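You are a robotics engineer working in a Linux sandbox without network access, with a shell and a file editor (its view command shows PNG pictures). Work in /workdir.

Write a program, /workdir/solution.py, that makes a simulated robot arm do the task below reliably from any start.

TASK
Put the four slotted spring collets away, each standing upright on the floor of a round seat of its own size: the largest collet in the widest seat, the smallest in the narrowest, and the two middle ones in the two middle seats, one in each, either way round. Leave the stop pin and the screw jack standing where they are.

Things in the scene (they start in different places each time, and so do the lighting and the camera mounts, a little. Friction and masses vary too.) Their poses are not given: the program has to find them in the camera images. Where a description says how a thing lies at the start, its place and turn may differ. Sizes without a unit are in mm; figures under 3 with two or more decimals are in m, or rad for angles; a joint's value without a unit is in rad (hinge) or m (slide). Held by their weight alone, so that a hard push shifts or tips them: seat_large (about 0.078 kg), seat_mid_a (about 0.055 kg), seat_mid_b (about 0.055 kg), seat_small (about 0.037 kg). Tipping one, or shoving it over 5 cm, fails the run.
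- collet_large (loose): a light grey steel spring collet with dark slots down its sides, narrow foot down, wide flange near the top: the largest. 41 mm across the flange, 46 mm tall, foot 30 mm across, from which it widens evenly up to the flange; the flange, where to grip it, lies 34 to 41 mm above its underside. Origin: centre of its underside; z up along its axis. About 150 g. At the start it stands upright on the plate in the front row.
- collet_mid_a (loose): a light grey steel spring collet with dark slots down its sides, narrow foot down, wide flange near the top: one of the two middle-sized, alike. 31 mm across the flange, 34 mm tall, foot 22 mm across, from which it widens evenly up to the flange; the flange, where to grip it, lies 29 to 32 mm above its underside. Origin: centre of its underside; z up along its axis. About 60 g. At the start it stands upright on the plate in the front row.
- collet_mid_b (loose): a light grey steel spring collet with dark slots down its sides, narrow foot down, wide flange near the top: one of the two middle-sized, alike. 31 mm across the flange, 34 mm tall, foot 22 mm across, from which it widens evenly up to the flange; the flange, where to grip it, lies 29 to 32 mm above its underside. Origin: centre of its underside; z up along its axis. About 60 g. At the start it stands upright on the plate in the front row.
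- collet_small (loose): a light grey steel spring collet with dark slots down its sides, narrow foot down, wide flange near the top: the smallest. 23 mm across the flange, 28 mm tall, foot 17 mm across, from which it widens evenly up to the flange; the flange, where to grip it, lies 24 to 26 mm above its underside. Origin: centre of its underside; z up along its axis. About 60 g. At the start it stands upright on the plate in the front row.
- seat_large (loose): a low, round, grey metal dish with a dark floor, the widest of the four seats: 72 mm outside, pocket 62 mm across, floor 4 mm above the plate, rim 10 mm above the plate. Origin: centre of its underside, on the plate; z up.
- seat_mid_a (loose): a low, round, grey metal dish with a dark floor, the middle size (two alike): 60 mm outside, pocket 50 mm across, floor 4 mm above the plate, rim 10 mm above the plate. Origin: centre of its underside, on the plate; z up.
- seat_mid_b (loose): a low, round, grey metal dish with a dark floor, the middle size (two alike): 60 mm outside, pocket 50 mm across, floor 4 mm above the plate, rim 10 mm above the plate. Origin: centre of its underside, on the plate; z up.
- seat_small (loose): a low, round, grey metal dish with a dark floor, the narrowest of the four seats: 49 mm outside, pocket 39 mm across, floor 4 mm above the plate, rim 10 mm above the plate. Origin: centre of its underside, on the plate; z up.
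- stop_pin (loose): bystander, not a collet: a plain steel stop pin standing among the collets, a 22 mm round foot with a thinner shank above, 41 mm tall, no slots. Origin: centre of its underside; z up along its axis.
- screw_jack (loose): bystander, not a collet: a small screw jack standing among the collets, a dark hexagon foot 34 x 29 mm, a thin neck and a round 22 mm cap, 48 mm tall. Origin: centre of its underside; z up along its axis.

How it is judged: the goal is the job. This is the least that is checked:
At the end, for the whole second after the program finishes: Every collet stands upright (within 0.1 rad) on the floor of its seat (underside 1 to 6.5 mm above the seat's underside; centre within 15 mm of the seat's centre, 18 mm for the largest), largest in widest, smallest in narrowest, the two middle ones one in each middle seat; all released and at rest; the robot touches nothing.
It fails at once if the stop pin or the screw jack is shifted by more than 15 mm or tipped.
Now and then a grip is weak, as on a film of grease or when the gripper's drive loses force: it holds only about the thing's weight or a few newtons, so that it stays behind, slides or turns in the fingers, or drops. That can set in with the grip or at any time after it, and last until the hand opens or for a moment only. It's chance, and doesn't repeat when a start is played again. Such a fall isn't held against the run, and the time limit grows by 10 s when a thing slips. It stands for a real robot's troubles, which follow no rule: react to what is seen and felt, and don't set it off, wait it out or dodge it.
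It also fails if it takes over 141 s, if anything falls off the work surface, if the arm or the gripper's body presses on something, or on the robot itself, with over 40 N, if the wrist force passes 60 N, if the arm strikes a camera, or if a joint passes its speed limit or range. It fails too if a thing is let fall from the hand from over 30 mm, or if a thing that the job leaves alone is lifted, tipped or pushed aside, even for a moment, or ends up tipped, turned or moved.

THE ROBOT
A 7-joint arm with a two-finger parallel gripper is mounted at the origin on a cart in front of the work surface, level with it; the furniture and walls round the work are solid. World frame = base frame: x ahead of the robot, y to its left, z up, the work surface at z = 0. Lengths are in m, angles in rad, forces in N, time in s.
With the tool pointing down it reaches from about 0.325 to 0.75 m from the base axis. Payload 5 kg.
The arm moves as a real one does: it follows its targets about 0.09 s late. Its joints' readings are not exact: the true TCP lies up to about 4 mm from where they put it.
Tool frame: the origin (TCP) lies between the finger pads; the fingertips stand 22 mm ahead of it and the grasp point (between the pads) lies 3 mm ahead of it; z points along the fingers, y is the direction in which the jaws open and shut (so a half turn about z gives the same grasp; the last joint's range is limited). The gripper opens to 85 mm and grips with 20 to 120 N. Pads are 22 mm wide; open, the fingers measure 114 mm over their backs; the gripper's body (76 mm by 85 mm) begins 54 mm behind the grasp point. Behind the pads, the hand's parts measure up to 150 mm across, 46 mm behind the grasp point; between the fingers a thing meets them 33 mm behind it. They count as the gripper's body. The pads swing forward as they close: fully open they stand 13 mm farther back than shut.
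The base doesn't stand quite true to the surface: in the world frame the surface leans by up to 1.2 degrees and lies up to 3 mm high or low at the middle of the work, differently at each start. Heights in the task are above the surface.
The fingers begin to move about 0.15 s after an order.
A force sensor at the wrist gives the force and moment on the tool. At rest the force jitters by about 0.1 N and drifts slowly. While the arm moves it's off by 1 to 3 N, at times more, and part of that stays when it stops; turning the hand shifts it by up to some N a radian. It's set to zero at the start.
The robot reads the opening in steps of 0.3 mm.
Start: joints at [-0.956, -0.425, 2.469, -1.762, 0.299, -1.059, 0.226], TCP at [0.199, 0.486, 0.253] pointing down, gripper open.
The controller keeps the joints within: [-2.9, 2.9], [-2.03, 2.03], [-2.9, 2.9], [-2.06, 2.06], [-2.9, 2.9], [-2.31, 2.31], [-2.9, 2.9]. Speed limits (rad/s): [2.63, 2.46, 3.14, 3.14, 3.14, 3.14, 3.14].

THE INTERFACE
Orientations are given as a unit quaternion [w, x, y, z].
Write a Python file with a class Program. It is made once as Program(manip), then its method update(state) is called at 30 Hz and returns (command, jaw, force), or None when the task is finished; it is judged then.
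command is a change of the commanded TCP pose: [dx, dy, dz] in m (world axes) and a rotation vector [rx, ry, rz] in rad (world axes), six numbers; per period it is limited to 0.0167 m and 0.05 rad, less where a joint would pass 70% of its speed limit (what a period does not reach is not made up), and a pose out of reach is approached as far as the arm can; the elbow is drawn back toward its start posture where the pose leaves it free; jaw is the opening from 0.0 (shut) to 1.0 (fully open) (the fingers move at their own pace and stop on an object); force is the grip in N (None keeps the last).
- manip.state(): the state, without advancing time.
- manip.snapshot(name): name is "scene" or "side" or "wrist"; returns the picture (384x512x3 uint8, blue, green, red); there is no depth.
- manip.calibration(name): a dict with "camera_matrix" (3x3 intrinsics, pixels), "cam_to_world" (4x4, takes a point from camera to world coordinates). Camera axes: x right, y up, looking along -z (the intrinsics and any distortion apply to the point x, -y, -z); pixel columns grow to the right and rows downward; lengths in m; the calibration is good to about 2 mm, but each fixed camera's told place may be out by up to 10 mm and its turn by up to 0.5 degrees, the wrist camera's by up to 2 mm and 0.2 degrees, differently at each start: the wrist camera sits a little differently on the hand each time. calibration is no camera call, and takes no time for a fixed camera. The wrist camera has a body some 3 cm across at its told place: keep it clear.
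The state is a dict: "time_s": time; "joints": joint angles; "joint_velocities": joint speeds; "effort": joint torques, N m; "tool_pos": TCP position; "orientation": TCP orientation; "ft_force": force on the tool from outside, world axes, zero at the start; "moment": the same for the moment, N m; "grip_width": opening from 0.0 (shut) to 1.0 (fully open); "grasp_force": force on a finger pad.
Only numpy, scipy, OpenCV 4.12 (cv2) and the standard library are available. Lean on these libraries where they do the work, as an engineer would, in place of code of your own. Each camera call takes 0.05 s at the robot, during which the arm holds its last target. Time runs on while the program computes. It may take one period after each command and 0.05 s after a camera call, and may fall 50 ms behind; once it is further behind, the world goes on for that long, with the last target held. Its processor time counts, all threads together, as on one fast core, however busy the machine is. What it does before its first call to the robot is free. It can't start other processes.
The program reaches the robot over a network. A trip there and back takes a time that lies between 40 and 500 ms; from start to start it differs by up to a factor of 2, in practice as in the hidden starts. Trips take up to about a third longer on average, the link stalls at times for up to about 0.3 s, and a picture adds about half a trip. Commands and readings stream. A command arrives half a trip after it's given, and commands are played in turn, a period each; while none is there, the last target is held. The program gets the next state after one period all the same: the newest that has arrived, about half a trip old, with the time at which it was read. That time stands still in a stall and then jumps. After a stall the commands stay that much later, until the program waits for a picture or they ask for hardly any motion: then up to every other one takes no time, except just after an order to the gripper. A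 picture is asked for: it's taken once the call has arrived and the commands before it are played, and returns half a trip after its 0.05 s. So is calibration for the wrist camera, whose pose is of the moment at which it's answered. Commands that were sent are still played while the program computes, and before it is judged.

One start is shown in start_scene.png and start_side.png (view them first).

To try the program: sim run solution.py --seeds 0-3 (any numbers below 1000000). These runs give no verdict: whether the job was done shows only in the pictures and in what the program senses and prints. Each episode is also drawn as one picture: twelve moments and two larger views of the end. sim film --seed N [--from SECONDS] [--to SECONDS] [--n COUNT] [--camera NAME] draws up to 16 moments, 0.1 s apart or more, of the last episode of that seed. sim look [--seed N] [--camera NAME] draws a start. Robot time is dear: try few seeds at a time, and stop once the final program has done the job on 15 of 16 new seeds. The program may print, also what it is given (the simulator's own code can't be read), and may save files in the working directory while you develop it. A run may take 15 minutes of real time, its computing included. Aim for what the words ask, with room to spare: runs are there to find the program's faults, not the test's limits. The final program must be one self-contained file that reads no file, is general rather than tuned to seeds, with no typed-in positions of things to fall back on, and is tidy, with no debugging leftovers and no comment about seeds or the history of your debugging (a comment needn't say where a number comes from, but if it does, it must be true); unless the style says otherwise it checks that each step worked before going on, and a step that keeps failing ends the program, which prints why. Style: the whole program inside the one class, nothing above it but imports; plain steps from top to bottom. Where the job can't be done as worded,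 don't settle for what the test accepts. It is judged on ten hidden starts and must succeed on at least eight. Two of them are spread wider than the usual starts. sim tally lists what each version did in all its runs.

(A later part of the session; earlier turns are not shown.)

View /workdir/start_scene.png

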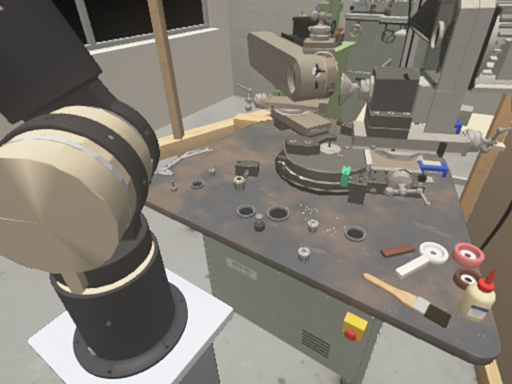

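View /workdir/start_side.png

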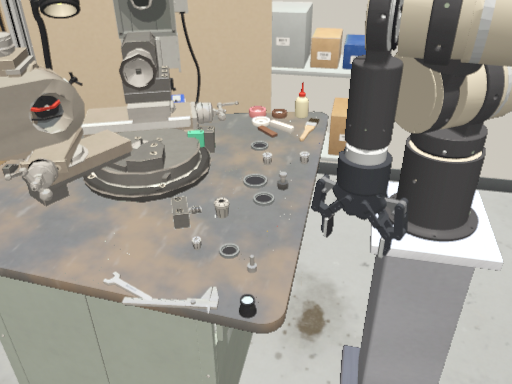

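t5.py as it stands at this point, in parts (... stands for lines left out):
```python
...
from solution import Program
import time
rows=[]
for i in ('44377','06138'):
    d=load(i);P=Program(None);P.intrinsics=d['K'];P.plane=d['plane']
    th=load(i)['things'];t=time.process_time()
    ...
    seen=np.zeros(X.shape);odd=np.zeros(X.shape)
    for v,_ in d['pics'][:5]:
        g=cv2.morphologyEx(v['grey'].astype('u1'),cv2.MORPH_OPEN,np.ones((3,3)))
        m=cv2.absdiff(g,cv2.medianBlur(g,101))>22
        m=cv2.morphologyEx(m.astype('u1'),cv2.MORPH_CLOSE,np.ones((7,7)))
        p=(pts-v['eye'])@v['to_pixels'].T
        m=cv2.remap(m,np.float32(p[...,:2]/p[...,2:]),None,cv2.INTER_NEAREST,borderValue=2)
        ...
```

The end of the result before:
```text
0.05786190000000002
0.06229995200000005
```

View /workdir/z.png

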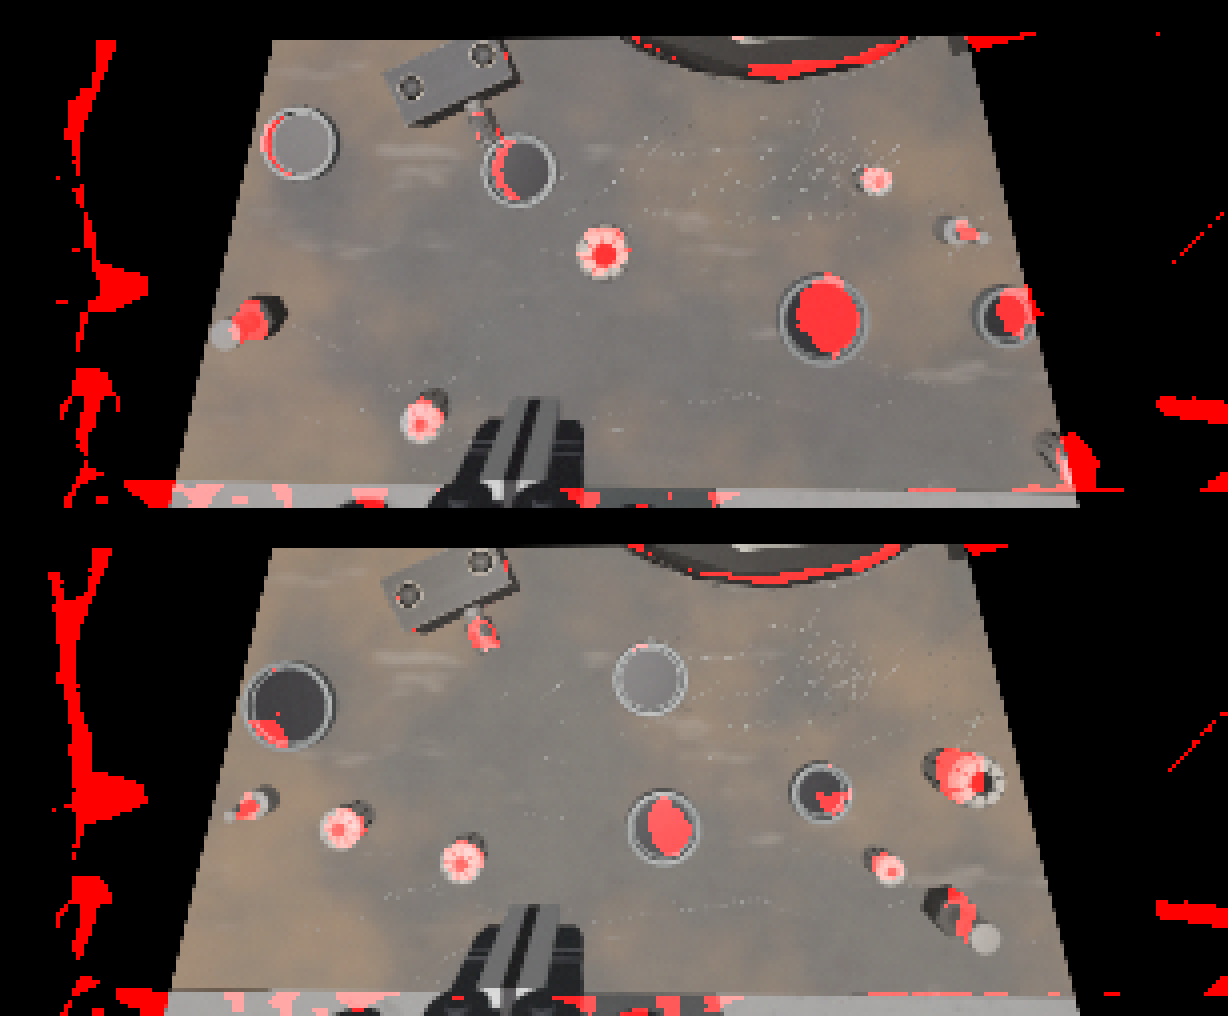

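```bash
cd /workdir; python3 - <<'E'
s=open('t5.py').read()
s=s.replace("m=cv2.absdiff(g,cv2.medianBlur(g,101))>22","m=cv2.morphologyEx(g,cv2.MORPH_GRADIENT,np.ones((3,3)))>18").replace("np.ones((7,7))","np.ones((15,15))")
s=s.replace("for i in ('44377','06138')","for i in ('44377','06138')")
open('t5.py','w').write(s)
E
python3 t5.py
```

View /workdir/z.png

```text
0.031169215000000028
0.03765878299999992
```

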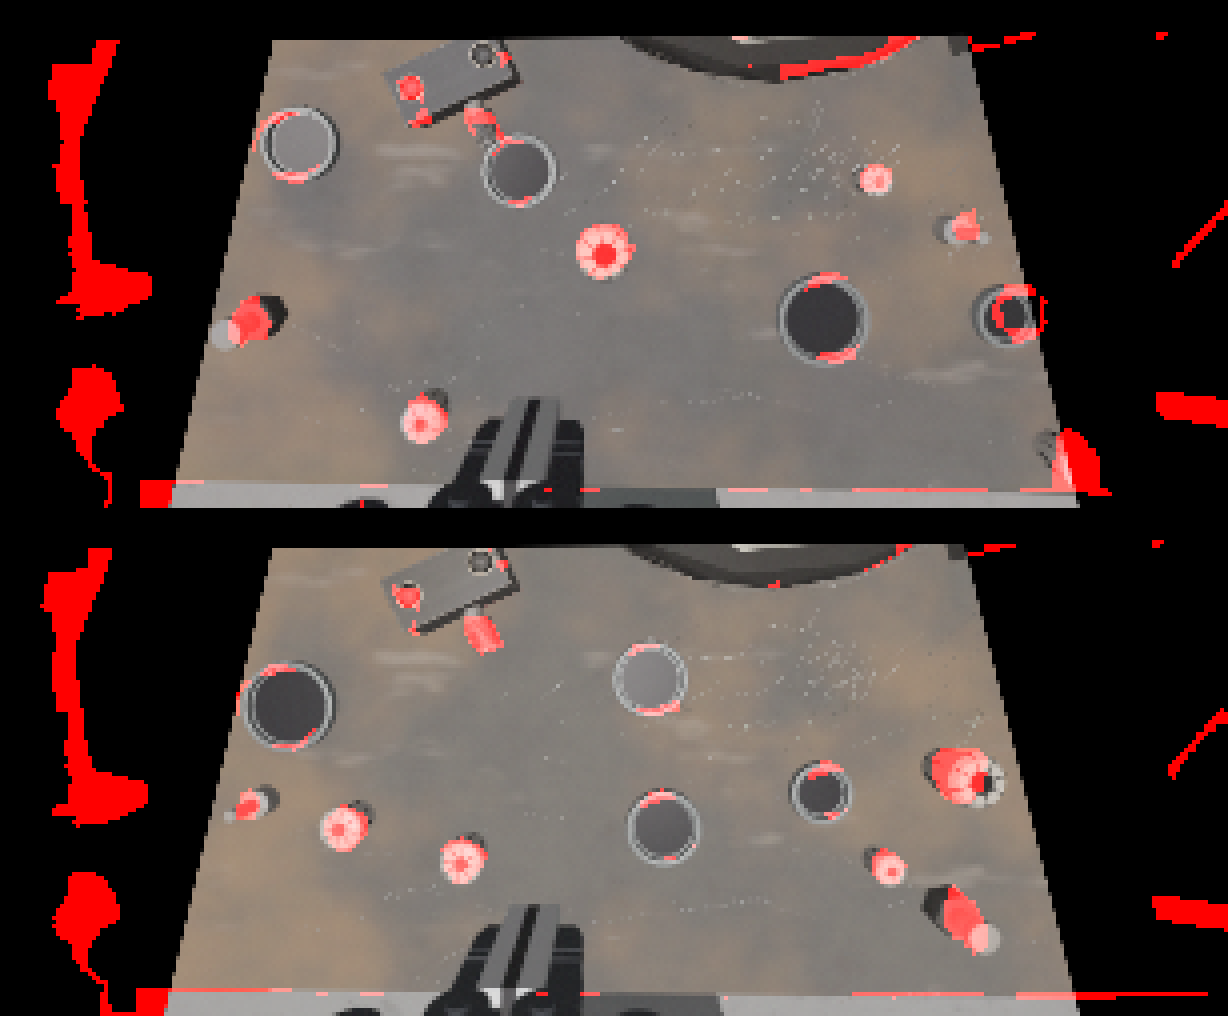

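```bash
cd /workdir; cat > solution.py <<'E'
import itertools

import cv2
import numpy as np
from scipy import fft
from scipy.spatial.transform import Rotation


class Program:
    """Stands four spring collets in their seats, guided by the wrist camera.

    The steps are generators that yield one motion command per period. A hand pose is a TCP
    position, a yaw and a lean; the lean is about the jaw axis, toward the camera's side.
    """

    RATE = 30
    STROKE = 0.085
    GRIP_FORCE = 20
    FINGERTIPS = 0.022  # ahead of the TCP
    WRIST_OFFSET = 0.351  # from the TCP back to the wrist
    WRIST_REACH = (0.475, 0.75)  # any nearer to the base and the elbow swings out
    STRIP = np.array([[0.32, -0.42], [0.70, 0.50]])  # corners of the part of the plate that is searched
    SEAT_FLOOR = 0.004
    CARRY_HEIGHT = 0.068
    LOOK_HEIGHT = 0.11
    # The bright circle by which each thing is known: its radius, and its height above the underside.
    CIRCLES = {
        "large seat": (0.0351, 0.010), "middle seat": (0.0290, 0.010), "small seat": (0.0236, 0.010),
        "large collet": (0.0163, 0.046), "middle collet": (0.0154, 0.0325), "small collet": (0.0115, 0.0265),
        "screw jack": (0.0109, 0.048), "stop pin": (0.0110, 0.015),
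    }
    # Foot radius, flange radius, height of the flange's middle, full height.
    COLLETS = {
        "large collet": (0.015, 0.0205, 0.0375, 0.046),
        "middle collet": (0.011, 0.0155, 0.0305, 0.034),
        "small collet": (0.0085, 0.0115, 0.025, 0.028),
    }
    # A pad force that bears the collet's weight but lets it swing.
    PINCH = {"large collet": 1.6, "middle collet": 0.75, "small collet": 0.75}

    class Failure(Exception):
        """The job cannot go on."""

    def __init__(self, manip):
        self.manip = manip
        self.jaw = 1.0
        self.steps = self.job()

    def update(self, state):
        self.state = state
        try:
            command = next(self.steps)
        except StopIteration:
            return None
        except self.Failure as reason:
            print(f"Stopped: {reason}.")
            return None
        return command, self.jaw, self.GRIP_FORCE

    # ------------------------------------------------------------------ the job

    def job(self):
        self.prepare()
        yield from self.survey()
        pairs = self.pair_up()
        for collet, seat in pairs:
            yield from self.put_away(collet, seat)
        if self.mishap:  # a falling collet may have struck one that was already seated
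            for collet, seat in pairs[-2::-1]:
                if any(np.linalg.norm(at - seat["at"]) < 0.12 for at, culprit in self.mishap if culprit is not collet):
                    yield from self.put_away(collet, seat)
        print("All four collets stand in their seats.")

    def prepare(self):
        """Note the start pose and how the camera sits on the hand."""
        calibration = self.manip.calibration("wrist")
        tool = self.tool_frame()
        self.intrinsics = calibration["camera_matrix"]
        self.camera_mount = np.linalg.inv(tool) @ calibration["cam_to_world"]
        self.pos, self.yaw, self.lean = tool[:3, 3], np.arctan2(tool[1, 0], tool[0, 0]), 0.0
        self.mishap = []

    def survey(self):
        """Sweep the camera along the plate, and back lower down if any of the ten things is missing."""
        self.jaw = 0.0
        self.stations, circles = [], []
        for x, z, row in ((0.515, 0.29, np.linspace(0.39, -0.27, 5)), (0.49, 0.23, np.linspace(-0.30, 0.42, 7))):
            for y in row:
                yield from self.move(np.array([x, y, z]), 0, 0)
                view = yield from self.photograph()
                self.stations.append((self.pos, view))
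                circles.append(self.find_circles(view, self.strip_in(view), 0.025,
                                                 [0.0108, 0.0118, 0.0162, 0.0228, 0.028, 0.0338]))
            missing = self.identify(self.triangulate(circles))
            if not missing:
                self.clutter = self.find_clutter()
                return
        raise self.Failure(f"cannot find the {missing}")

    def pair_up(self):
        """Give each collet a seat, by the shortest carries, and order them along the plate."""
        pairs = []
        for size in ("small", "middle", "large"):
            collets, seats = ([t for t in self.things if t["kind"] == f"{size} {what}"] for what in ("collet", "seat"))
            pairs += min((list(zip(collets, order)) for order in itertools.permutations(seats)),
                         key=lambda option: sum(np.linalg.norm(c["at"] - s["at"]) for c, s in option))
        return sorted(pairs, key=lambda pair: pair[0]["at"][1])

    def put_away(self, collet, seat):
        """Look at a collet and do what it needs next, until it is seen standing in its seat."""
        for _ in range(9):
            lean, pick_yaw, place_yaw = self.plan_hand(collet, seat, np.linspace(0, 0.4, 9))
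            if np.linalg.norm(self.pos[:2] - collet["at"]) < 0.008 > np.linalg.norm(collet["at"] - seat["at"]):
                view = yield from self.look_at(collet, self.yaw, self.lean)
            else:
                view = yield from self.look_at(collet, pick_yaw, lean)
            base = self.find_upright(view, collet, 0.07)
            if base is None:
                self.mishap.append((collet["at"], collet))
                lying = self.find_lying(view, collet)
                if lying is None:
                    yield from self.search(collet)
                elif (yield from self.stand_up(collet, *lying, lean)):
                    yield from self.place(collet, seat, self.plan_hand(collet, seat, [self.lean])[2])
                continue
            as_planned = np.linalg.norm(base[:2] - collet["at"]) < 0.012 and (self.yaw, self.lean) == (pick_yaw, lean)
            collet["at"] = base[:2]
            if np.linalg.norm(base[:2] - seat["at"]) < self.CIRCLES[seat["kind"]][0] - self.COLLETS[collet["kind"]][0] - 0.008:
                print(f"The {collet['kind']} stands in its seat.")
                return
            if as_planned and (yield from self.pick(collet, base)):
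                yield from self.place(collet, seat, place_yaw)
        raise self.Failure(f"the {collet['kind']} is still not in its seat after repeated tries")

    def plan_hand(self, collet, seat, leans):
        """Choose a lean, and yaws at the collet and at the seat, that are in reach and keep the fingers clear."""
        yaws = np.linspace(-1.5, 1.5, 31)
        heading = np.c_[np.cos(yaws), np.sin(yaws)]
        radius = self.COLLETS[collet["kind"]][1]
        standing = np.array([t["at"] for t in self.things if t is not collet and "seat" not in t["kind"]])

        def finger_gaps(points):
            across = abs(abs(points @ (heading[:, ::-1] * [-1, 1]).T) - radius - 0.013) - 0.015
            return np.hypot(across.clip(0), (abs(points @ heading.T) - 0.014).clip(0))

        places = (collet["at"], seat["at"])
        crowding = [0.7 * yaws ** 2 + (((0.04 - finger_gaps(standing - at)).clip(0) / 0.008) ** 2).sum(0)
                    + 0.15 * (((0.012 - finger_gaps(self.clutter - at)).clip(0) / 0.012) ** 2).sum(0) for at in places]
        options = []
        for lean in leans:
            wrists = [np.linalg.norm(at + heading * self.WRIST_OFFSET * np.sin(lean), axis=1) for at in places]
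            costs = np.array(crowding) + 2000 * abs(wrists - np.clip(wrists, *self.WRIST_REACH))
            options.append((3 * lean + costs.min(1).sum(), lean, *yaws[costs.argmin(1)]))
        return min(options)[1:]

    def look_at(self, collet, yaw, lean):
        """Hover over a collet with the fingers open wide enough for it, and take a picture."""
        self.jaw = (2 * self.COLLETS[collet["kind"]][1] + 0.02) / self.STROKE
        hover = self.on_surface(collet["at"]) + [0, 0, self.LOOK_HEIGHT]
        if np.linalg.norm(hover - self.pos) > 0.012 or (yaw, lean) != (self.yaw, self.lean):
            yield from self.move(hover, yaw, lean)
        return (yield from self.photograph())

    def pick(self, collet, base):
        """Grip a standing collet by its flange and lift it; return whether it came along."""
        if all(np.linalg.norm(base[:2] - t["at"]) > 0.045 for t in self.things if "seat" in t["kind"]):
            self.note_level(base, 1.0)
        self.grip_depth = 0.013
        yield from self.move(self.holding_pos(collet, base, self.yaw), self.yaw, self.lean, gentle=True)
        yield from self.arrive()
        yield from self.set_jaw(0)
        return (yield from self.lift(collet, self.CARRY_HEIGHT))

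    def lift(self, collet, height):
        """Raise the hand; return whether the collet is in it."""
        if not self.holds(collet):
            yield from self.set_jaw(self.width() + 0.015)
        yield from self.carry(collet, self.pos + [0, 0, height], self.yaw)
        held = self.holds(collet) and self.jaw == 0
        if not held:
            print(f"The {collet['kind']} did not come up with the hand.")
        return held

    def place(self, collet, seat, yaw):
        """Carry the held collet to its seat and set it down, unless it is lost on the way."""
        _, radius, flange, height = self.COLLETS[collet["kind"]]
        goal = self.holding_pos(collet, self.on_surface(seat["at"]) + [0, 0, self.SEAT_FLOOR], yaw)
        yield from self.carry(collet, goal + [0, 0, self.CARRY_HEIGHT], yaw)
        view = yield from self.photograph()
        if self.holds(collet):
            seen = self.find_upright(view, seat, 0.03)
            if seen is not None:
                seat["at"] = seen[:2]
                self.note_level(seen, 0.7)
                goal = self.holding_pos(collet, seen + [0, 0, self.SEAT_FLOOR], yaw)
            # Pause where the fingertips would still clear the collet if it had just dropped.
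            yield from self.carry(collet, goal + [0, 0, height - flange + self.grip_depth + 0.004], yaw)
            yield from self.arrive()
        if self.holds(collet):
            # An eased grip lets the collet give way in the pads when it meets the floor.
            self.jaw = (self.width() + (0.0006 if self.state["grasp_force"] > 15 else -0.0003)) / self.STROKE
            yield from self.touch_down(goal)
            yield from self.set_jaw(2 * radius + 0.014)
            collet["at"] = seat["at"]
        else:
            print(f"The {collet['kind']} slipped out of the hand.")
            self.mishap.append((collet["at"], collet))
        yield from self.move(np.r_[self.pos[:2], self.surface(seat["at"]) + self.LOOK_HEIGHT], yaw, self.lean, gentle=True)

    def search(self, collet):
        """Find a lost collet by what has changed since the survey."""
        print(f"Searching for the {collet['kind']}.")
        self.jaw = 0.0
        for pos, before in sorted(self.stations[:5], key=lambda station: abs(station[1]["eye"][1] - collet["at"][1])):
            yield from self.move(pos, 0, 0)
            at = self.find_newcomer(before, (yield from self.photograph()), collet)
            if at is not None:
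                collet["at"] = at
                return
        raise self.Failure(f"the {collet['kind']} is nowhere to be seen")

    def stand_up(self, collet, flange, bearing, least_lean):
        """Pinch a lying collet lightly by its flange and raise that end, so that it swings upright.

        Returns whether it then hangs in the hand.
        """
        print(f"The {collet['kind']} lies on its side.")
        foot, radius, length, _ = self.COLLETS[collet["kind"]]
        collet["at"] = flange[:2]
        view = yield from self.look_at(collet, *self.align_hand(flange[:2], bearing, least_lean))
        lying = self.find_lying(view, collet)
        if lying is None or np.linalg.norm(lying[0] - flange) > 0.012:
            return False
        flange, bearing = lying
        yaw, lean = self.align_hand(flange[:2], bearing, least_lean)
        self.grip_depth = min(radius - 0.004, 0.013)
        grip = flange - (self.FINGERTIPS - self.grip_depth) * self.tool_axes(yaw, lean)[:, 2]
        yield from self.move(grip + [0, 0, 0.016], yaw, lean, gentle=True)
        yield from self.arrive()
        if (yield from self.touch_down(grip + [0, 0, 0.004], creep_from=0.009)):
            yield from self.move(self.pos + [0, 0, 0.004], yaw, lean)  # the pads swing forward as they close
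        yield from self.set_jaw(0)
        if self.holds(collet):
            yield from self.ease_grip(self.PINCH[collet["kind"]])
            # The flange goes on an arc about the foot, then just high enough for the collet to hang free.
            start, arm = self.pos, np.hypot(length, foot)
            first, last = np.arcsin(radius / arm), np.arctan2(length, foot)
            for angle in first + (last - first) * (1 - np.cos(np.linspace(0, np.pi, 45))) / 2:
                along, up = arm * (np.cos(angle) - np.cos(first)), arm * (np.sin(angle) - np.sin(first))
                yield self.step_to(start + [along * np.cos(bearing), along * np.sin(bearing), up], yaw, lean)
            yield from self.move(self.pos + [0, 0, 0.012], yaw, lean, gentle=True)
            yield from self.wait(0.6)
            self.jaw = 0.0
            yield from self.wait(self.round_trip + 0.3)
            return (yield from self.lift(collet, self.CARRY_HEIGHT - 0.012))
        return (yield from self.lift(collet, self.CARRY_HEIGHT + 0.02))

    def align_hand(self, at, bearing, least_lean):
        """The yaw and lean that put the jaws across a collet lying along a bearing."""
        outward = np.arctan2(at[1], at[0])
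        yaw = outward + (bearing - outward + np.pi / 2) % np.pi - np.pi / 2
        for lean in np.linspace(least_lean, max(least_lean, 0.3), 7):
            if abs(self.wrist_at(at, yaw, lean)) > self.WRIST_REACH[0]:
                break
        return yaw, lean

    # ------------------------------------------------------------------ the gripper

    def width(self):
        return self.state["grip_width"] * self.STROKE

    def holds(self, collet):
        return abs(self.width() - 2 * self.COLLETS[collet["kind"]][1] + 0.002) < 0.005

    def holding_pos(self, collet, base, yaw):
        """The TCP position for a held, upright collet with its underside at base."""
        flange = base + [0, 0, self.COLLETS[collet["kind"]][2]]
        return flange - (self.FINGERTIPS - self.grip_depth) * self.tool_axes(yaw, self.lean)[:, 2]

    def set_jaw(self, opening):
        """Order an opening and wait until the fingers have moved and stopped."""
        self.jaw = min(opening / self.STROKE, 1.0)
        before = last = self.width()
        began = changed = self.state["time_s"]
        while self.state["time_s"] < began + 2.0:
            yield np.zeros(6)
            if abs(self.width() - last) > 0.0005:
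                last, changed = self.width(), self.state["time_s"]
            if abs(last - before) > 0.003 and self.state["time_s"] > changed + 0.15:
                return

    def ease_grip(self, force):
        """Open the jaws by fractions of a millimetre until the pads press with about the given force."""
        def squeeze(pad_force):
            return 0.0014 * (max(pad_force, 0) / self.GRIP_FORCE) ** 0.6

        opening = self.width()
        for _ in range(7):
            opening += 0.85 * (squeeze(self.state["grasp_force"]) - squeeze(force))
            self.jaw = opening / self.STROKE
            yield from self.wait(self.round_trip + 0.3)
            if abs(self.state["grasp_force"] / force - 1) < 0.2:
                return

    # ------------------------------------------------------------------ the arm

    def tool_frame(self):
        frame = np.eye(4)
        frame[:3, :3] = Rotation.from_quat(self.state["orientation"], scalar_first=True).as_matrix()
        frame[:3, 3] = self.state["tool_pos"]
        return frame

    def tool_axes(self, yaw, lean):
        return Rotation.from_euler("ZYX", [yaw, lean, np.pi]).as_matrix()

    def wrist_at(self, pos, yaw, lean):
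        """The wrist's place in plan, as a complex number."""
        return complex(*pos[:2]) + self.WRIST_OFFSET * np.sin(lean) * np.exp(1j * yaw)

    def pose_error(self):
        tool = self.tool_frame()
        turn = Rotation.from_matrix(self.tool_axes(self.yaw, self.lean) @ tool[:3, :3].T)
        return np.r_[self.pos - tool[:3, 3], turn.as_rotvec()]

    def is_within(self, distance):
        error = abs(self.pose_error())
        return error[:3].max() < distance and error[3:].max() < 4 * distance

    def wait(self, seconds):
        for _ in range(round(seconds * self.RATE)):
            yield np.zeros(6)

    def step_to(self, pos, yaw, lean):
        turn = self.tool_axes(yaw, lean) @ self.tool_axes(self.yaw, self.lean).T
        command = np.r_[pos - self.pos, Rotation.from_matrix(turn).as_rotvec()]
        self.pos, self.yaw, self.lean = pos, yaw, lean
        return command

    def move(self, pos, yaw, lean, gentle=False):
        """Go smoothly to a pose, the wrist on an arc round the base so that it stays in reach."""
        def polar(pos, yaw, lean):
            wrist = self.wrist_at(pos, yaw, lean)
            return np.array([abs(wrist), np.angle(wrist), pos[2], yaw, lean])

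        start, end = polar(self.pos, self.yaw, self.lean), polar(pos, yaw, lean)
        distance = np.linalg.norm(pos - self.pos)
        speed, briskness = (0.14, 0.06) if gentle else (0.22, 0.18)
        seconds = max(distance / speed, np.sqrt(distance / briskness),
                      abs(yaw - self.yaw) / 0.7, abs(lean - self.lean) / 0.35, 0.3)
        for t in np.linspace(0, 1, int(seconds * self.RATE) + 1)[1:-1]:
            reach, bearing, z, *angles = start + (end - start) * t ** 3 * (10 - 15 * t + 6 * t * t)
            plan = reach * np.exp(1j * bearing) - self.wrist_at((0, 0), *angles)
            yield self.step_to(np.array([plan.real, plan.imag, z]), *angles)
        yield self.step_to(pos, yaw, lean)

    def carry(self, collet, pos, yaw):
        """Move with a collet in the hand, keeping track of it for as long as it is there."""
        for command in self.move(pos, yaw, self.lean, gentle=True):
            yield command
            if self.holds(collet):
                collet["at"] = self.state["tool_pos"][:2]

    def arrive(self):
        """Wait until the arm stays at the commanded pose, making up any shortfall."""
        for _ in range(3):
            away = began = self.state["time_s"]
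            while self.state["time_s"] < began + 1.6:
                yield np.zeros(6)
                if not self.is_within(0.002):
                    away = self.state["time_s"]
                elif self.state["time_s"] > away + 0.25:
                    return
            shortfall = self.pose_error()
            ticks = 15 + int(abs(shortfall).max() / 0.003)
            for _ in range(ticks):
                yield shortfall / ticks
        raise self.Failure("the arm does not reach its target")

    def touch_down(self, goal, creep_from=0.004):
        """Lower the hand to at most 4 mm below goal, creeping at the end; return whether it met something."""
        free, offset = self.state["ft_force"][2], self.state["tool_pos"][2] - self.pos[2]
        yield from self.move(goal + [0, 0, creep_from], self.yaw, self.lean, gentle=True)
        while self.pos[2] > goal[2] - 0.004:
            # Readings come late, so the command may run only a little ahead of them.
            lead = self.state["tool_pos"][2] - offset - self.pos[2]
            if self.state["ft_force"][2] > free + 3.5 and lead < 0.002:
                yield self.step_to(self.pos + [0, 0, lead], self.yaw, self.lean)
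                return True
            speed = 0.005 if lead < 0.001 else 0.0007
            yield self.step_to(self.pos - [0, 0, speed / self.RATE], self.yaw, self.lean)
        return False

    # ------------------------------------------------------------------ the surface

    def surface(self, at):
        return self.plane @ [1, at[0] - 0.5, at[1]]

    def on_surface(self, at):
        return np.r_[at, self.surface(at)]

    def note_level(self, point, weight):
        """Refit the surface with one more point on it; without evidence it is taken to be level."""
        self.levels.append(weight * np.array([1, point[0] - 0.5, point[1], point[2]]))
        rows = np.vstack([self.levels, np.c_[np.diag([0.06, 0.04, 0.04]), np.zeros(3)]])
        self.plane = np.linalg.lstsq(rows[:, :3], rows[:, 3], rcond=None)[0]

    # ------------------------------------------------------------------ vision

    def photograph(self):
        """Take a wrist picture with the arm at rest, and note where the camera was."""
        yield from self.wait(0.3)
        for _ in range(3):
            asked = self.state["time_s"]
            picture = self.manip.snapshot("wrist")
            self.state = self.manip.state()
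            self.round_trip = np.clip(self.state["time_s"] - asked, 0.1, 0.8)
            if self.is_within(0.0035):
                break
            yield from self.arrive()
        camera = self.tool_frame() @ self.camera_mount
        return {"grey": cv2.cvtColor(picture, cv2.COLOR_BGR2GRAY).astype(np.float32), "eye": camera[:3, 3],
                "to_pixels": self.intrinsics @ np.diag([1, -1, -1]) @ camera[:3, :3].T}

    def strip_in(self, view):
        """The part of the strip that a survey picture covers."""
        return np.c_[self.STRIP[:, 0], np.clip(view["eye"][1] + np.array([-0.32, 0.32]), *self.STRIP[:, 1])]

    def flatten(self, view, box, z):
        """Redraw a box on the level z as seen from straight above, so that level circles are round."""
        step = (view["eye"][2] - z) / self.intrinsics[0, 0]
        warp = view["to_pixels"] @ np.c_[[step, 0, 0], [0, step, 0], np.r_[box[0], z] - view["eye"]]
        flat = cv2.warpPerspective(view["grey"], warp, tuple(((box[1] - box[0]) / step).astype(int)),
                                   flags=cv2.INTER_CUBIC | cv2.WARP_INVERSE_MAP, borderMode=cv2.BORDER_REPLICATE)
        return flat, step

    def rings(self, flat, centre, radii):
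        """Brightness at 96 bearings (rows) and the given radii (columns) round a centre."""
        bearings = np.linspace(0, 2 * np.pi, 96, endpoint=False)[:, None]
        return cv2.remap(flat, np.float32(centre[0] + np.cos(bearings) * radii),
                         np.float32(centre[1] + np.sin(bearings) * radii),
                         cv2.INTER_CUBIC, borderMode=cv2.BORDER_REPLICATE)

    def fit_circle(self, flat, centre, radius):
        """Fit a circle to a bright thing's outline; also return the share of it that was seen."""
        bearings = np.linspace(0, 2 * np.pi, 96, endpoint=False)
        model = np.c_[np.cos(bearings), np.sin(bearings), np.ones(96)]
        for span in (max(2, 0.08 * radius), 1.4):
            offsets = np.linspace(-span, span, 29)
            fall = self.rings(flat, centre, radius + offsets - 0.6) - self.rings(flat, centre, radius + offsets + 0.6)
            edge = offsets[fall.argmax(1)]
            weight = seen = (fall.max(1) > 5) & (abs(edge) < span)
            for scale in (1, 0.6, 0.4, 0.4):
                change = np.linalg.lstsq(model * weight[:, None], edge * weight, rcond=None)[0]
                residual = edge - model @ change
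                weight = seen / (1 + (residual / scale) ** 2)
            centre, radius = centre + change[:2], radius + change[2]
        return centre, radius, np.mean(seen & (abs(residual) < 0.6))

    def find_circles(self, view, box, z, radii):
        """Find bright level circles that look about as large as the given radii at height z."""
        flat, step = self.flatten(view, box, z)
        depth = view["eye"][2] - z
        slope_y, slope_x = np.gradient(cv2.GaussianBlur(flat, (5, 5), 0.8))
        shape = [fft.next_fast_len(n) for n in flat.shape]
        edges = fft.fft2((slope_x + 1j * slope_y) / np.sqrt(slope_x ** 2 + slope_y ** 2 + 9), shape)
        circles = []
        for guess in np.array(radii) / step:
            half = int(guess) + 4
            y, x = np.mgrid[-half:half + 1, -half:half + 1]
            ring = np.exp(-0.5 * ((np.hypot(x, y) - guess) / 0.9) ** 2)
            kernel = np.complex64(ring / ring.sum() * np.exp(-1j * np.arctan2(y, x)))
            score = fft.ifft2(edges * fft.fft2(kernel, shape)).real[half:flat.shape[0], half:flat.shape[1]].copy()
            for peak in np.argwhere((score > 0.3) & (score == cv2.dilate(score, np.ones((11, 11))))):
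                centre, radius, share = self.fit_circle(flat, peak[::-1], guess)
                if share < 0.55 or any(abs(c["pixels"] - [*centre, radius]).max() < 0.5 for c in circles):
                    continue
                bore, face = (np.median(self.rings(flat, centre, radius * np.array(f))) for f in ([0.1, 0.2], [0.6, 0.7]))
                circles.append({"pixels": np.r_[centre, radius], "share": share, "bore": bore / max(face, 1),
                                "eye": view["eye"], "size": radius * step / depth,
                                "ray": (np.r_[box[0] + centre * step, z] - view["eye"]) / depth})
        return circles

    def triangulate(self, circles_by_view):
        """Turn the circles that two views have in common into discs in space."""
        discs = []
        for first, second in itertools.combinations(circles_by_view, 2):
            for pair in itertools.product(first, second):
                if abs(pair[0]["size"] / pair[1]["size"] - 1) > 0.3 or abs(pair[0]["eye"][1] - pair[1]["eye"][1]) < 0.1:
                    continue
                rows = np.vstack([np.c_[np.eye(2), c["ray"][:2]] for c in pair])
                hits = np.concatenate([c["eye"][:2] + c["ray"][:2] * c["eye"][2] for c in pair])
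                centre = np.linalg.lstsq(rows, hits, rcond=None)[0]
                radii = [c["size"] * (c["eye"][2] - centre[2]) for c in pair]
                if -0.02 < centre[2] < 0.07 and abs(rows @ centre - hits).max() < 0.004 and np.ptp(radii) < 0.0013:
                    discs.append({"centre": centre, "radius": np.mean(radii), "bore": min(c["bore"] for c in pair),
                                  "share": min(c["share"] for c in pair)})
        return discs

    def misfit(self, disc, kind):
        """How unlike a kind of thing a disc is, by its radius, height, outline and dark bore."""
        radius, height = self.CIRCLES[kind]
        off_level = (disc["centre"][2] - height - self.surface(disc["centre"])) / (0.008 if "seat" in kind else 0.003)
        wrong_bore = disc["bore"] > 0.85 if "collet" in kind else kind == "screw jack" and disc["bore"] < 0.9
        return ((disc["radius"] - radius) / 0.0006) ** 2 + off_level ** 2 + 10 * (1 - disc["share"]) + 8 * wrong_bore

    def identify(self, discs):
        """Name the discs and fit the surface under them; return the kind that is missing, if any."""
        self.things, self.levels, self.plane = [], [], np.zeros(3)
        for kind, (_, height) in self.CIRCLES.items():
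            for _ in range(2 if "middle" in kind else 1):
                free = [d for d in discs if self.misfit(d, kind) < 14
                        and all(np.linalg.norm(d["centre"][:2] - t["at"]) > 0.025 for t in self.things)]
                if not free:
                    return kind
                best = min(free, key=lambda d: self.misfit(d, kind))
                alike = [d for d in free if np.linalg.norm(d["centre"] - best["centre"]) < 0.008]
                centre = np.average([d["centre"] for d in alike], 0, [1 / (1 + self.misfit(d, kind)) for d in alike])
                self.things.append({"kind": kind, "at": centre[:2]})
                self.note_level(centre - [0, 0, height], 0.3)
        return None

    def find_clutter(self):
        """Points at finger height where most survey pictures show something other than plate or known things."""
        x, y = np.meshgrid(*(np.arange(low, high, 0.003) for low, high in self.STRIP.T))
        points = np.dstack([x, y, self.plane[0] + self.plane[1] * (x - 0.5) + self.plane[2] * y + 0.025])
        votes = np.zeros(x.shape)
        for _, view in self.stations:
            unscratched = cv2.morphologyEx(view["grey"], cv2.MORPH_OPEN, np.ones((3, 3)))
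            edges = np.float32(cv2.morphologyEx(unscratched, cv2.MORPH_GRADIENT, np.ones((3, 3))) > 18)
            busy = cv2.morphologyEx(edges, cv2.MORPH_CLOSE, np.ones((15, 15)))
            pixels = (points - view["eye"]) @ view["to_pixels"].T
            votes += cv2.remap(2 * busy - 1, np.float32(pixels[..., :2] / pixels[..., 2:]), None, cv2.INTER_NEAREST)
        for thing in self.things:
            votes[np.hypot(x - thing["at"][0], y - thing["at"][1]) < self.CIRCLES[thing["kind"]][0] + 0.012] = 0
        return points[votes > 0][:, :2]

    def is_another(self, at, collet):
        """Whether a different collet or a bystander stands at this place."""
        return any(np.linalg.norm(at - t["at"]) < 0.02 for t in self.things
                   if t is not collet and "seat" not in t["kind"])

    def find_upright(self, view, thing, within):
        """The underside of a seat or standing collet near its last known place, its distance judged by its size."""
        radius, height = self.CIRCLES[thing["kind"]]
        near = self.on_surface(thing["at"])
        box = near[:2] + (within + radius) * np.array([[-1], [1]])
        is_seat = "seat" in thing["kind"]
        best, best_share = None, 0.55 if is_seat else 0.68
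        for circle in self.find_circles(view, box, near[2] + height, radius * np.array([0.98, 1.03])):
            base = circle["eye"] + circle["ray"] * radius / circle["size"] - [0, 0, height]
            if (circle["share"] > best_share and -0.009 < base[2] - near[2] < (0.009 if is_seat else 0.014)
                    and (is_seat or not self.is_another(base[:2], thing))):
                best, best_share = base, circle["share"]
        return best

    def draw_lying(self, kind, bearing, sight, step):
        """Draw how much a collet lying with its top toward a bearing outshines the plate, flange in the middle."""
        foot, radius, flange, height = self.COLLETS[kind]
        top = height - flange
        outline = [(0, -flange), (foot, -flange), (0.88 * radius, -0.42 * top), (radius, -0.42 * top),
                   (radius, 0.42 * top), (0.84 * radius, top), (0, top)]
        turn = Rotation.from_euler("ZY", [bearing, np.pi / 2 - np.arctan2(radius - foot, flange)])
        around = np.linspace(0, 2 * np.pi, 25)
        rings = np.array([turn.apply(np.c_[r * np.cos(around), r * np.sin(around), np.full(25, z)]) for r, z in outline])
        facets = np.stack([rings[:-1, :-1], rings[:-1, 1:], rings[1:, 1:], rings[1:, :-1]], 2).reshape(-1, 4, 3)
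        normals = np.cross(facets[:, 2] - facets[:, 0], facets[:, 3] - facets[:, 1])
        normals /= np.linalg.norm(normals, axis=1)[:, None]
        facing = -normals @ sight / np.linalg.norm(sight)
        shades = np.maximum(facing + normals[:, 2].clip(0) - 0.5, 0)
        half = int((flange + foot) / step)
        pixels = (facets[..., :2] + facets[..., 2:] * sight[:2]) / step + half
        drawing = np.zeros((2 * half + 1, 2 * half + 1), np.float32)
        for i in np.argsort(-facets.mean(1) @ sight):
            if facing[i] > 0:
                cv2.fillConvexPoly(drawing, np.int32(16 * pixels[i]), shades[i], shift=4)
        return drawing

    def find_lying(self, view, collet):
        """The middle of the flange and the bearing of the top of a collet lying near its last known place."""
        def detail(picture):
            return cv2.GaussianBlur(picture, (0, 0), 1) - cv2.GaussianBlur(picture, (0, 0), 8)

        foot, radius, length, _ = self.COLLETS[collet["kind"]]
        flange, bearing = self.on_surface(collet["at"]) + [0, 0, radius], 0
        rough = (0.06, np.arange(16) * np.pi / 8, False)
        fine = (length + 0.003, np.add.outer([0, np.pi], np.linspace(-0.4, 0.4, 9)).ravel(), True)
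        for within, turns, masked in (rough, fine):
            box = flange[:2] + (within + length + foot) * np.array([[-1], [1]])
            flat, step = self.flatten(view, box, flange[2])
            flat = cv2.morphologyEx(flat, cv2.MORPH_CLOSE, np.ones((5, 5)))  # fills the slots
            flat = detail(np.maximum(flat - np.median(flat), 0))
            sight = (flange - view["eye"]) / (view["eye"][2] - flange[2])
            matches = []
            for turn in turns:
                drawing = self.draw_lying(collet["kind"], bearing + turn, sight, step)
                mask = cv2.dilate(np.uint8(drawing > 0), np.ones((11, 11))) if masked else None
                scores = cv2.matchTemplate(flat, detail(drawing), cv2.TM_CCOEFF_NORMED, mask=mask)
                _, score, _, corner = cv2.minMaxLoc(np.nan_to_num(scores, posinf=0))
                at = box[0] + (np.array(corner) + len(drawing) // 2) * step
                matches.append((0 if self.is_another(at, collet) else score, bearing + turn, at))
            score, bearing, at = max(matches, key=lambda match: match[0])
            flange = np.r_[at, flange[2]]
        return (flange, bearing) if score > 0.62 else None

    def find_newcomer(self, before, after, collet):
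        """Where the largest new bright patch is between two pictures from one survey station, if there is one."""
        box, z = self.strip_in(before), self.surface(before["eye"]) + 0.015
        old, step = self.flatten(before, box, z)
        new = cv2.resize(self.flatten(after, box, z)[0], old.shape[::-1])
        gain = cv2.morphologyEx(new, cv2.MORPH_CLOSE, np.ones((3, 3))) - cv2.dilate(old, np.ones((3, 3)))
        patches = cv2.morphologyEx(np.uint8(gain > 20), cv2.MORPH_OPEN, np.ones((4, 4)))
        _, _, stats, centres = cv2.connectedComponentsWithStats(patches)
        found = [(area, at) for area, at in zip(stats[1:, cv2.CC_STAT_AREA] * step ** 2, box[0] + centres[1:] * step)
                 if area > 0.6 * self.COLLETS[collet["kind"]][1] ** 2 and not self.is_another(at, collet)]
        return max(found, key=lambda patch: patch[0])[1] if found else None
E
cat > mkdev.py <<'E'
import sys
src=open('solution.py').read()
extra=open(sys.argv[1]).read() if len(sys.argv)>1 else ''
open('dev.py','w').write(src.replace('class Program:','class Base:')+'''

import pickle,os,time
np.set_printoptions(precision=1,suppress=True,linewidth=200)
class Program(Base):
    def __init__(s,m):
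        super().__init__(m); s.id='%05d'%(time.time_ns()//1000%100000); print('ID',s.id)
        s.f=open('/workdir/d/run_%s.pkl'%s.id,'wb',buffering=0); s.n=0; s.weak=False
    def T(s): return '%.1f'%s.state['time_s']
    def photograph(s,*a,**k):
        v=yield from super().photograph(*a,**k)
        s.f.write(pickle.dumps(('pic',dict(v,grey=v['grey'].astype('u1')),s.state))); s.n+=1
        s.f.write(pickle.dumps(('info',dict(K=s.intrinsics,mount=s.camera_mount,things=getattr(s,'things',None),plane=getattr(s,'plane',None)),0)))
        return v
    def survey(s):
        yield from super().survey()
        print(s.T(),'trip %.2f'%s.round_trip,len(s.stations),s.plane*1e3,*[(t['at']*1e3).astype(int) for t in s.things])
    def find_upright(s,v,t,w):
        b=super().find_upright(v,t,w)
        print(' ',s.T(),'#%d'%(s.n-1),t['kind'],None if b is None else (b-s.on_surface(t['at']))*1e3,'yaw %.1f lean %.2f'%(s.yaw,s.lean),end=';')
        return b
    def find_lying(s,v,c):
        b=super().find_lying(v,c); print(' lying',None if b is None else (b[0]*1e3,round(b[1],2))); return b
    def find_newcomer(s,a,b,c):
        r=super().find_newcomer(a,b,c); print(' newcomer',None if r is None else r*1e3); return r
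    def touch_down(s,goal,**k):
        r=yield from super().touch_down(goal,**k)
        print(' touch',r,'%.1f'%((s.pos-goal)[2]*1e3),'g %.1f'%s.state['grasp_force'],end=';'); return r
    def update(s,st):
        s.f.write(pickle.dumps(('log',st,s.jaw)))
        w=s.jaw==0 and 0<st['grasp_force']<12 and st['grip_width']>.1
        s.weak=s.weak+1 if w else 0
        if s.weak==25: print(' WEAK',s.T(),round(st['grasp_force'],1),end=';')
        try: return super().update(st)
        except Exception:
            import traceback; print(traceback.format_exc())
'''+extra)
E
sed -i "s/if k=='pic':a\['grey'\]=.*;d/if k=='pic':a.setdefault('colour',None if 'grey' not in a else cv2.cvtColor(a['grey'],cv2.COLOR_GRAY2BGR));a['grey']=cv2.cvtColor(a['colour'],cv2.COLOR_BGR2GRAY).astype('f4');d/" ld.py
python3 mkdev.py; time sim run dev.py --seeds 10-17
```

```text
seed 10: ran (60.08 s, 0.4 s of it while the program computed)
  peaks (forces smoothed over 0.04 s; joint_speed as a share of its limit): {'wrist_N': 19.4, 'joint_speed': 0.41}
  printed:
    ID 26919
    8.8 trip 0.31 5 [ -1.  -17.2  21.3] [ 559 -308] [ 543 -143] [550  99] [494 328] [ 437 -226] [578 271] [549  14] [445 120] [ 408 -139] [435 -13]
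      10.6 #5 large collet [ 2.1 -1.9  2.6] yaw 0.2 lean 0.00;  15.7 #6 large seat [ 3.  -0.   2.6] yaw 0.0 lean 0.00; touch True 0.1 g 4.6;  21.6 #7 large collet [0.4 1.2 6.2] yaw 0.0 lean 0.00;The large collet stands in its seat.
      23.7 #8 middle collet [3.  0.2 1.3] yaw 0.0 lean 0.00;  29.0 #9 middle seat [ 2.7 -1.5  2. ] yaw 0.0 lean 0.00; touch True -0.8 g 7.8;  34.5 #10 middle collet [0.1 1.6 6.1] yaw 0.0 lean 0.00;The middle collet stands in its seat.
      36.3 #11 small collet [ 1.  -2.5 -0.2] yaw 0.0 lean 0.05;  42.0 #12 small seat [-2.2 -0.8 -8.1] yaw 0.0 lean 0.05; touch True 3.9 g 10.9;  46.2 #13 small collet [-0.2  0.9  6.5] yaw 0.0 lean 0.05;The small collet stands in its seat.
      47.6 #14 middle collet [ 1.5 -2.1  0.5] yaw 0.0 lean 0.00;  52.9 #15 middle seat [ 2.  -2.5  1.8] yaw 0.0 lean 0.00; touch True -0.9 g 7.2;  58.7 #16 middle collet [1.  1.5 6.1] yaw 0.0 lean 0.00;The middle collet stands in its seat.
    All four collets stand in their seats.
seed 11: stopped at 69.72 s: the force at the wrist passed 60 N (69.72 s, 1.57 s of it while the program computed)
  peaks (forces smoothed over 0.04 s; joint_speed as a share of its limit): {'wrist_N': 84.39, 'joint_speed': 0.68}
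  printed:
    ID 27704
    8.6 trip 0.27 5 [-3.8  0.4  3. ] [457 294] [463 129] [ 481 -200] [440  -2] [401 204] [536 168] [515 -65] [561 300] [ 410 -162] [ 433 -336]
      10.5 #5 middle collet [ 0.9 -1.9 -0.4] yaw 0.0 lean 0.00;  15.6 #6 middle seat [ 2.4 -2.   2.6] yaw 0.0 lean 0.00; touch True -2.6 g 8.1;  21.0 #7 middle collet [ 1.  -0.2  5.4] yaw 0.0 lean 0.00;The middle collet stands in its seat.
      23.2 #8 middle collet [ 1.5 -0.4 -1.2] yaw 0.0 lean 0.00;  28.0 #9 middle seat [ 1.3 -2.7  0.5] yaw 0.0 lean 0.00; touch True -2.5 g 6.9;  33.5 #10 middle collet [ 0.6 -0.4  4.4] yaw 0.0 lean 0.00;The middle collet stands in its seat.
      34.8 #11 large collet [ 0.1 -2.4 -1.2] yaw -0.3 lean 0.10;  39.6 #12 large seat [-1.4 -1.8 -2.8] yaw 0.0 lean 0.10; touch True 2.2 g 7.5;  43.6 #13 large collet [ 0.  -0.5  4.7] yaw 0.0 lean 0.10;The large collet stands in its seat.
      45.6 #14 small collet [-0.8 -0.3  0.6] yaw 0.0 lean 0.10;  51.5 #15 small seat [ 1.  -2.8  1.1] yaw 0.0 lean 0.10; touch True -0.7 g 7.5;  56.7 #16 small collet None yaw 0.0 lean 0.10; lying None
    Searching for the small collet.
     newcomer [438.5  -1.8]
      60.2 #18 small collet None yaw 0.0 lean 0.15; lying None
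    Searching for the small collet.
     newcomer [687.2 -89.2]
      64.0 #20 small collet None yaw -0.2 lean 0.10; lying None
    Searching for the small collet.
     newcomer [ 685.7 -261.9]
      68.8 #22 small collet None yaw 0.8 lean 0.10; lying (array([ 735.2, -314.9,    8.5]), np.float64(6.68))
    The small collet lies on its side.
seed 12: ran (65.68 s, 0.45 s of it while the program computed)
  peaks (forces smoothed over 0.04 s; joint_speed as a share of its limit): {'wrist_N': 22.15, 'joint_speed': 0.37}
  printed:
    ID 26705
    9.0 trip 0.33 5 [1.3 2.8 6.5] [ 457 -250] [454  30] [572 -17] [446 322] [527 183] [490 -33] [ 455 -162] [ 552 -162] [429 185] [399 280]
      10.8 #5 small collet [ 1.1 -1.3  2.2] yaw 0.0 lean 0.00;  18.1 #6 small seat [-1.6 -2.1 -3.9] yaw 0.2 lean 0.00; touch True -2.7 g 7.4;  24.2 #7 small collet [0.8 0.9 1.6] yaw 0.2 lean 0.00;The small collet stands in its seat.
      27.0 #8 middle collet [ 2.5 -2.9  2.1] yaw 0.0 lean 0.00;  32.5 #9 middle seat [ 2.  -1.7  2.7] yaw 0.0 lean 0.00; touch True -1.2 g 7.7;  38.4 #10 middle collet [0.2 0.5 6. ] yaw 0.0 lean 0.00;The middle collet stands in its seat.
      39.7 #11 middle collet [ 2.4 -2.1  0.7] yaw 0.0 lean 0.10;  44.6 #12 middle seat [ 2.3 -3.4  0.6] yaw 0.0 lean 0.10; touch True -1.1 g 11.0;  50.1 #13 middle collet [0.  0.5 4.3] yaw 0.0 lean 0.10;The middle collet stands in its seat.
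      51.7 #14 large collet [ 0.4 -2.1 -2.3] yaw 0.0 lean 0.00;  58.5 #15 large seat [ 3.3 -1.6  0.6] yaw 0.0 lean 0.00; touch True -2.3 g 5.6;  64.3 #16 large collet [1.  1.  3.6] yaw 0.0 lean 0.00;The large collet stands in its seat.
    All four collets stand in their seats.
seed 13: ran (60.33 s, 0.43 s of it while the program computed)
  peaks (forces smoothed over 0.04 s; joint_speed as a share of its limit): {'wrist_N': 22.92, 'joint_speed': 0.37}
  printed:
    ID 28754
    8.6 trip 0.26 5 [  0.1 -12.6  15.2] [565 239] [541 -11] [ 552 -143] [551 107] [456 -42] [ 416 -148] [423 312] [526 301] [ 425 -265] [400 -67]
      10.4 #5 middle collet [ 1.1 -3.2  2.5] yaw -0.4 lean 0.10;  15.4 #6 middle seat [ 2.  -0.6  2.5] yaw 0.0 lean 0.10; touch True -1.3 g 11.3;  20.7 #7 middle collet [ 0.6 -1.1  4.9] yaw 0.0 lean 0.10;The middle collet stands in its seat.
      22.2 #8 large collet [1.5 0.3 0.2] yaw 0.0 lean 0.05;  28.3 #9 large seat [ 0.4 -0.7 -1.4] yaw -0.3 lean 0.05; touch True 0.4 g 10.4;  33.7 #10 large collet [-1.  -0.9  2.7] yaw -0.3 lean 0.05;The large collet stands in its seat.
      34.9 #11 small collet [-0.8 -0.8 -1.3] yaw -0.2 lean 0.00;  40.4 #12 small seat [ 1.5 -1.9  0.6] yaw 0.0 lean 0.00; touch True -1.8 g 8.3;  45.8 #13 small collet [ 0.6 -1.1  4.2] yaw 0.0 lean 0.00;The small collet stands in its seat.
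      47.5 #14 middle collet [-1.2 -1.9  0.4] yaw 0.0 lean 0.00;  53.5 #15 middle seat [ 1.3 -1.6  0.6] yaw 0.0 lean 0.00; touch True 0.1 g 9.7;  59.0 #16 middle collet [ 1.6 -1.2  5.7] yaw 0.0 lean 0.00;The middle collet stands in its seat.
    All four collets stand in their seats.
seed 14: ran (59.33 s, 0.46 s of it while the program computed)
  peaks (forces smoothed over 0.04 s; joint_speed as a share of its limit): {'wrist_N': 23.37, 'joint_speed': 0.37}
  printed:
    ID 19865
    8.7 trip 0.28 5 [-1.2  2.   5. ] [ 563 -242] [ 476 -145] [475  77] [462 188] [536 230] [467 -72] [ 413 -291] [550  -5] [ 394 -219] [519 152]
      10.5 #5 middle collet [ 1.9 -2.6  3.1] yaw -0.5 lean 0.00;  15.8 #6 middle seat [ 2.7 -1.7  1.5] yaw -0.7 lean 0.00; touch True -1.4 g 11.7;  21.4 #7 middle collet [ 0.6 -0.6  5.4] yaw -0.7 lean 0.00;The middle collet stands in its seat.
      22.6 #8 middle collet [ 2.1 -2.3  0.1] yaw -0.6 lean 0.05;  27.7 #9 middle seat [ 2.2 -2.4  0.4] yaw 0.0 lean 0.05; touch True -1.3 g 7.8;  33.3 #10 middle collet [0.7 0.2 3.9] yaw 0.0 lean 0.05;The middle collet stands in its seat.
      34.7 #11 small collet [ 0.9 -2.3  0.2] yaw 0.0 lean 0.00;  40.2 #12 small seat [ 1.2 -2.7 -1.4] yaw 0.0 lean 0.00; touch True -1.4 g 10.1;  45.7 #13 small collet [-0.  -0.1  3.4] yaw 0.0 lean 0.00;The small collet stands in its seat.
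      46.9 #14 large collet [-0.3 -2.4 -3.2] yaw 0.5 lean 0.00;  53.9 #15 large seat [ 2.7 -0.6  0.8] yaw 0.0 lean 0.00; touch True 2.3 g 4.3;  58.0 #16 large collet [0.9 0.6 3.9] yaw 0.0 lean 0.00;The large collet stands in its seat.
    All four collets stand in their seats.
seed 15: ran (81.22 s, 2.52 s of it while the program computed)
  peaks (forces smoothed over 0.04 s; joint_speed as a share of its limit): {'wrist_N': 46.53, 'joint_speed': 0.43}
  printed:
    ID 99070
    8.8 trip 0.31 5 [-2.3 -2.4 27.8] [489  56] [451 -51] [503 224] [ 551 -136] [548 292] [ 493 -194] [538 -20] [446 134] [419 184] [ 415 -204]
      10.4 #5 middle collet [ 2.4 -2.5  2. ] yaw 0.0 lean 0.10;  15.7 #6 middle seat [ 3.  -3.1  1.9] yaw 0.0 lean 0.10; touch True -3.1 g 7.5;  21.6 #7 middle collet [1.9 2.  5.2] yaw 0.0 lean 0.10;The middle collet stands in its seat.
      22.9 #8 middle collet [ 1.9 -1.9  0.3] yaw 0.0 lean 0.00;  28.6 #9 middle seat [ 1.8 -2.3 -0.8] yaw 0.0 lean 0.00; touch True -2.5 g 8.5;  34.2 #10 middle collet [0.4 1.8 4. ] yaw 0.0 lean 0.00;The middle collet stands in its seat.
      35.8 #11 small collet [ 2.3 -4.5 -1. ] yaw -0.7 lean 0.05;  41.7 #12 small seat [ 2.7 -1.8  2.3] yaw 0.0 lean 0.05; touch True -0.7 g 11.2;  47.3 #13 small collet None yaw 0.0 lean 0.05; lying None
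    Searching for the small collet.
     newcomer [ 685.8 -257.5]
      51.2 #15 small collet None yaw -0.3 lean 0.00; lying None
    Searching for the small collet.
     newcomer [ 685.8 -253.9]
      55.6 #17 small collet None yaw -0.3 lean 0.00; lying None
    Searching for the small collet.
     newcomer [ 685.8 -253.9]
      60.1 #19 small collet None yaw -0.3 lean 0.00; lying None
    Searching for the small collet.
     newcomer [ 685.5 -253.4]
      64.5 #21 small collet None yaw -0.3 lean 0.00; lying None
    Searching for the small collet.
     newcomer [ 685.8 -253.9]
      69.0 #23 small collet None yaw -0.3 lean 0.00; lying None
    Searching for the small collet.
     newcomer [ 685.5 -253.5]
      73.4 #25 small collet None yaw -0.3 lean 0.00; lying None
    Searching for the small collet.
     newcomer [ 685.5 -253.4]
      77.7 #27 small collet None yaw -0.3 lean 0.00; lying None
    Searching for the small collet.
     newcomer [ 685.5 -253.4]
    Stopped: the small collet is still not in its seat after repeated tries.
seed 16: ran (66.73 s, 0.38 s of it while the program computed)
  peaks (forces smoothed over 0.04 s; joint_speed as a share of its limit): {'wrist_N': 23.56, 'joint_speed': 0.38}
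  printed:
    ID 62769
    9.6 trip 0.43 5 [ 3.4 -3.2 10.2] [586 377] [580  85] [534 -26] [ 533 -221] [424 258] [525 278] [ 466 -156] [433 101] [ 406 -239] [ 465 -289]
      11.5 #5 middle collet [ 1.9 -2.   2.2] yaw 0.0 lean 0.00;  17.1 #6 middle seat [ 2.2 -1.6  1.3] yaw 0.0 lean 0.00; touch False -4.2 g 9.8;  23.5 #7 middle collet [1.2 0.8 4.2] yaw 0.0 lean 0.00;The middle collet stands in its seat.
      25.2 #8 small collet [ 1.3 -2.  -2. ] yaw 0.0 lean 0.10;  31.7 #9 small seat [ 4.  -0.5  3.2] yaw 0.0 lean 0.10; touch True -2.1 g 8.6;  38.0 #10 small collet [0.6 0.7 5. ] yaw 0.0 lean 0.10;The small collet stands in its seat.
      41.0 #11 large collet [-1.1 -2.7 -2.5] yaw -0.2 lean 0.00;  46.9 #12 large seat [-0.1  1.3 -5.9] yaw 0.0 lean 0.00; touch True 0.2 g 6.2;  53.3 #13 large collet [0.2 0.9 1.9] yaw 0.0 lean 0.00;The large collet stands in its seat.
      54.9 #14 middle collet [ 1.4 -0.2  2.1] yaw 0.0 lean 0.00;  60.7 #15 middle seat [ 2.4 -2.2  0. ] yaw 0.3 lean 0.00; touch True 2.1 g 10.9;  65.3 #16 middle collet [0.4 0.7 4.7] yaw 0.3 lean 0.00;The middle collet stands in its seat.
    All four collets stand in their seats.
seed 17: stopped at 55.70 s: the force at the wrist passed 60 N (55.7 s, 1.18 s of it while the program computed)
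  peaks (forces smoothed over 0.04 s; joint_speed as a share of its limit): {'wrist_N': 61.84, 'joint_speed': 0.44}
  printed:
    ID 09019
    9.2 trip 0.36 5 [ 1.  -7.4 25.5] [ 538 -220] [583   0] [494 260] [550  81] [ 400 -290] [445  81] [ 422 -208] [517 -18] [461 140] [435 303]
      11.0 #5 large collet [ 2.  -1.4  1.6] yaw 0.4 lean 0.00;  16.9 #6 large seat [3.1 0.1 2.4] yaw 0.0 lean 0.00; touch True -1.9 g 8.2;  22.5 #7 large collet [1.7 0.1 6. ] yaw 0.0 lean 0.00;The large collet stands in its seat.
      24.0 #8 middle collet [ 4.6 -1.2  1.8] yaw 0.0 lean 0.05;  29.9 #9 middle seat [ 2.  -0.3  1.5] yaw 0.0 lean 0.05; touch True 0.3 g 10.6;  35.6 #10 middle collet [-0.8  0.   4.8] yaw 0.0 lean 0.05;The middle collet stands in its seat.
      36.9 #11 small collet [ 2.  -1.2  0.7] yaw 0.0 lean 0.00;  42.0 #12 small seat [ 1.9 -1.8  0.1] yaw 0.0 lean 0.00; touch True 0.0 g 11.8;  47.8 #13 small collet None yaw 0.0 lean 0.00; lying None
    Searching for the small collet.
     newcomer [ 406.  -271.1]
      52.3 #15 small collet None yaw 0.2 lean 0.00; lying None
    Searching for the small collet.
     newcomer [ 687.3 -261.5]
seed 10 drawn, picture: /workdir/pics/film_24_10.png
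seed 11 drawn, picture: /workdir/pics/film_24_11.png
seed 12 drawn, picture: /workdir/pics/film_24_12.png
seed 13 drawn, picture: /workdir/pics/film_24_13.png
seed 14 drawn, picture: /workdir/pics/film_24_14.png
seed 15 drawn, picture: /workdir/pics/film_24_15.png
seed 16 drawn, picture: /workdir/pics/film_24_16.png
seed 17 drawn, picture: /workdir/pics/film_24_17.png
8 run

real	6m13.714s
user	0m0.093s
sys	0m0.028s
```

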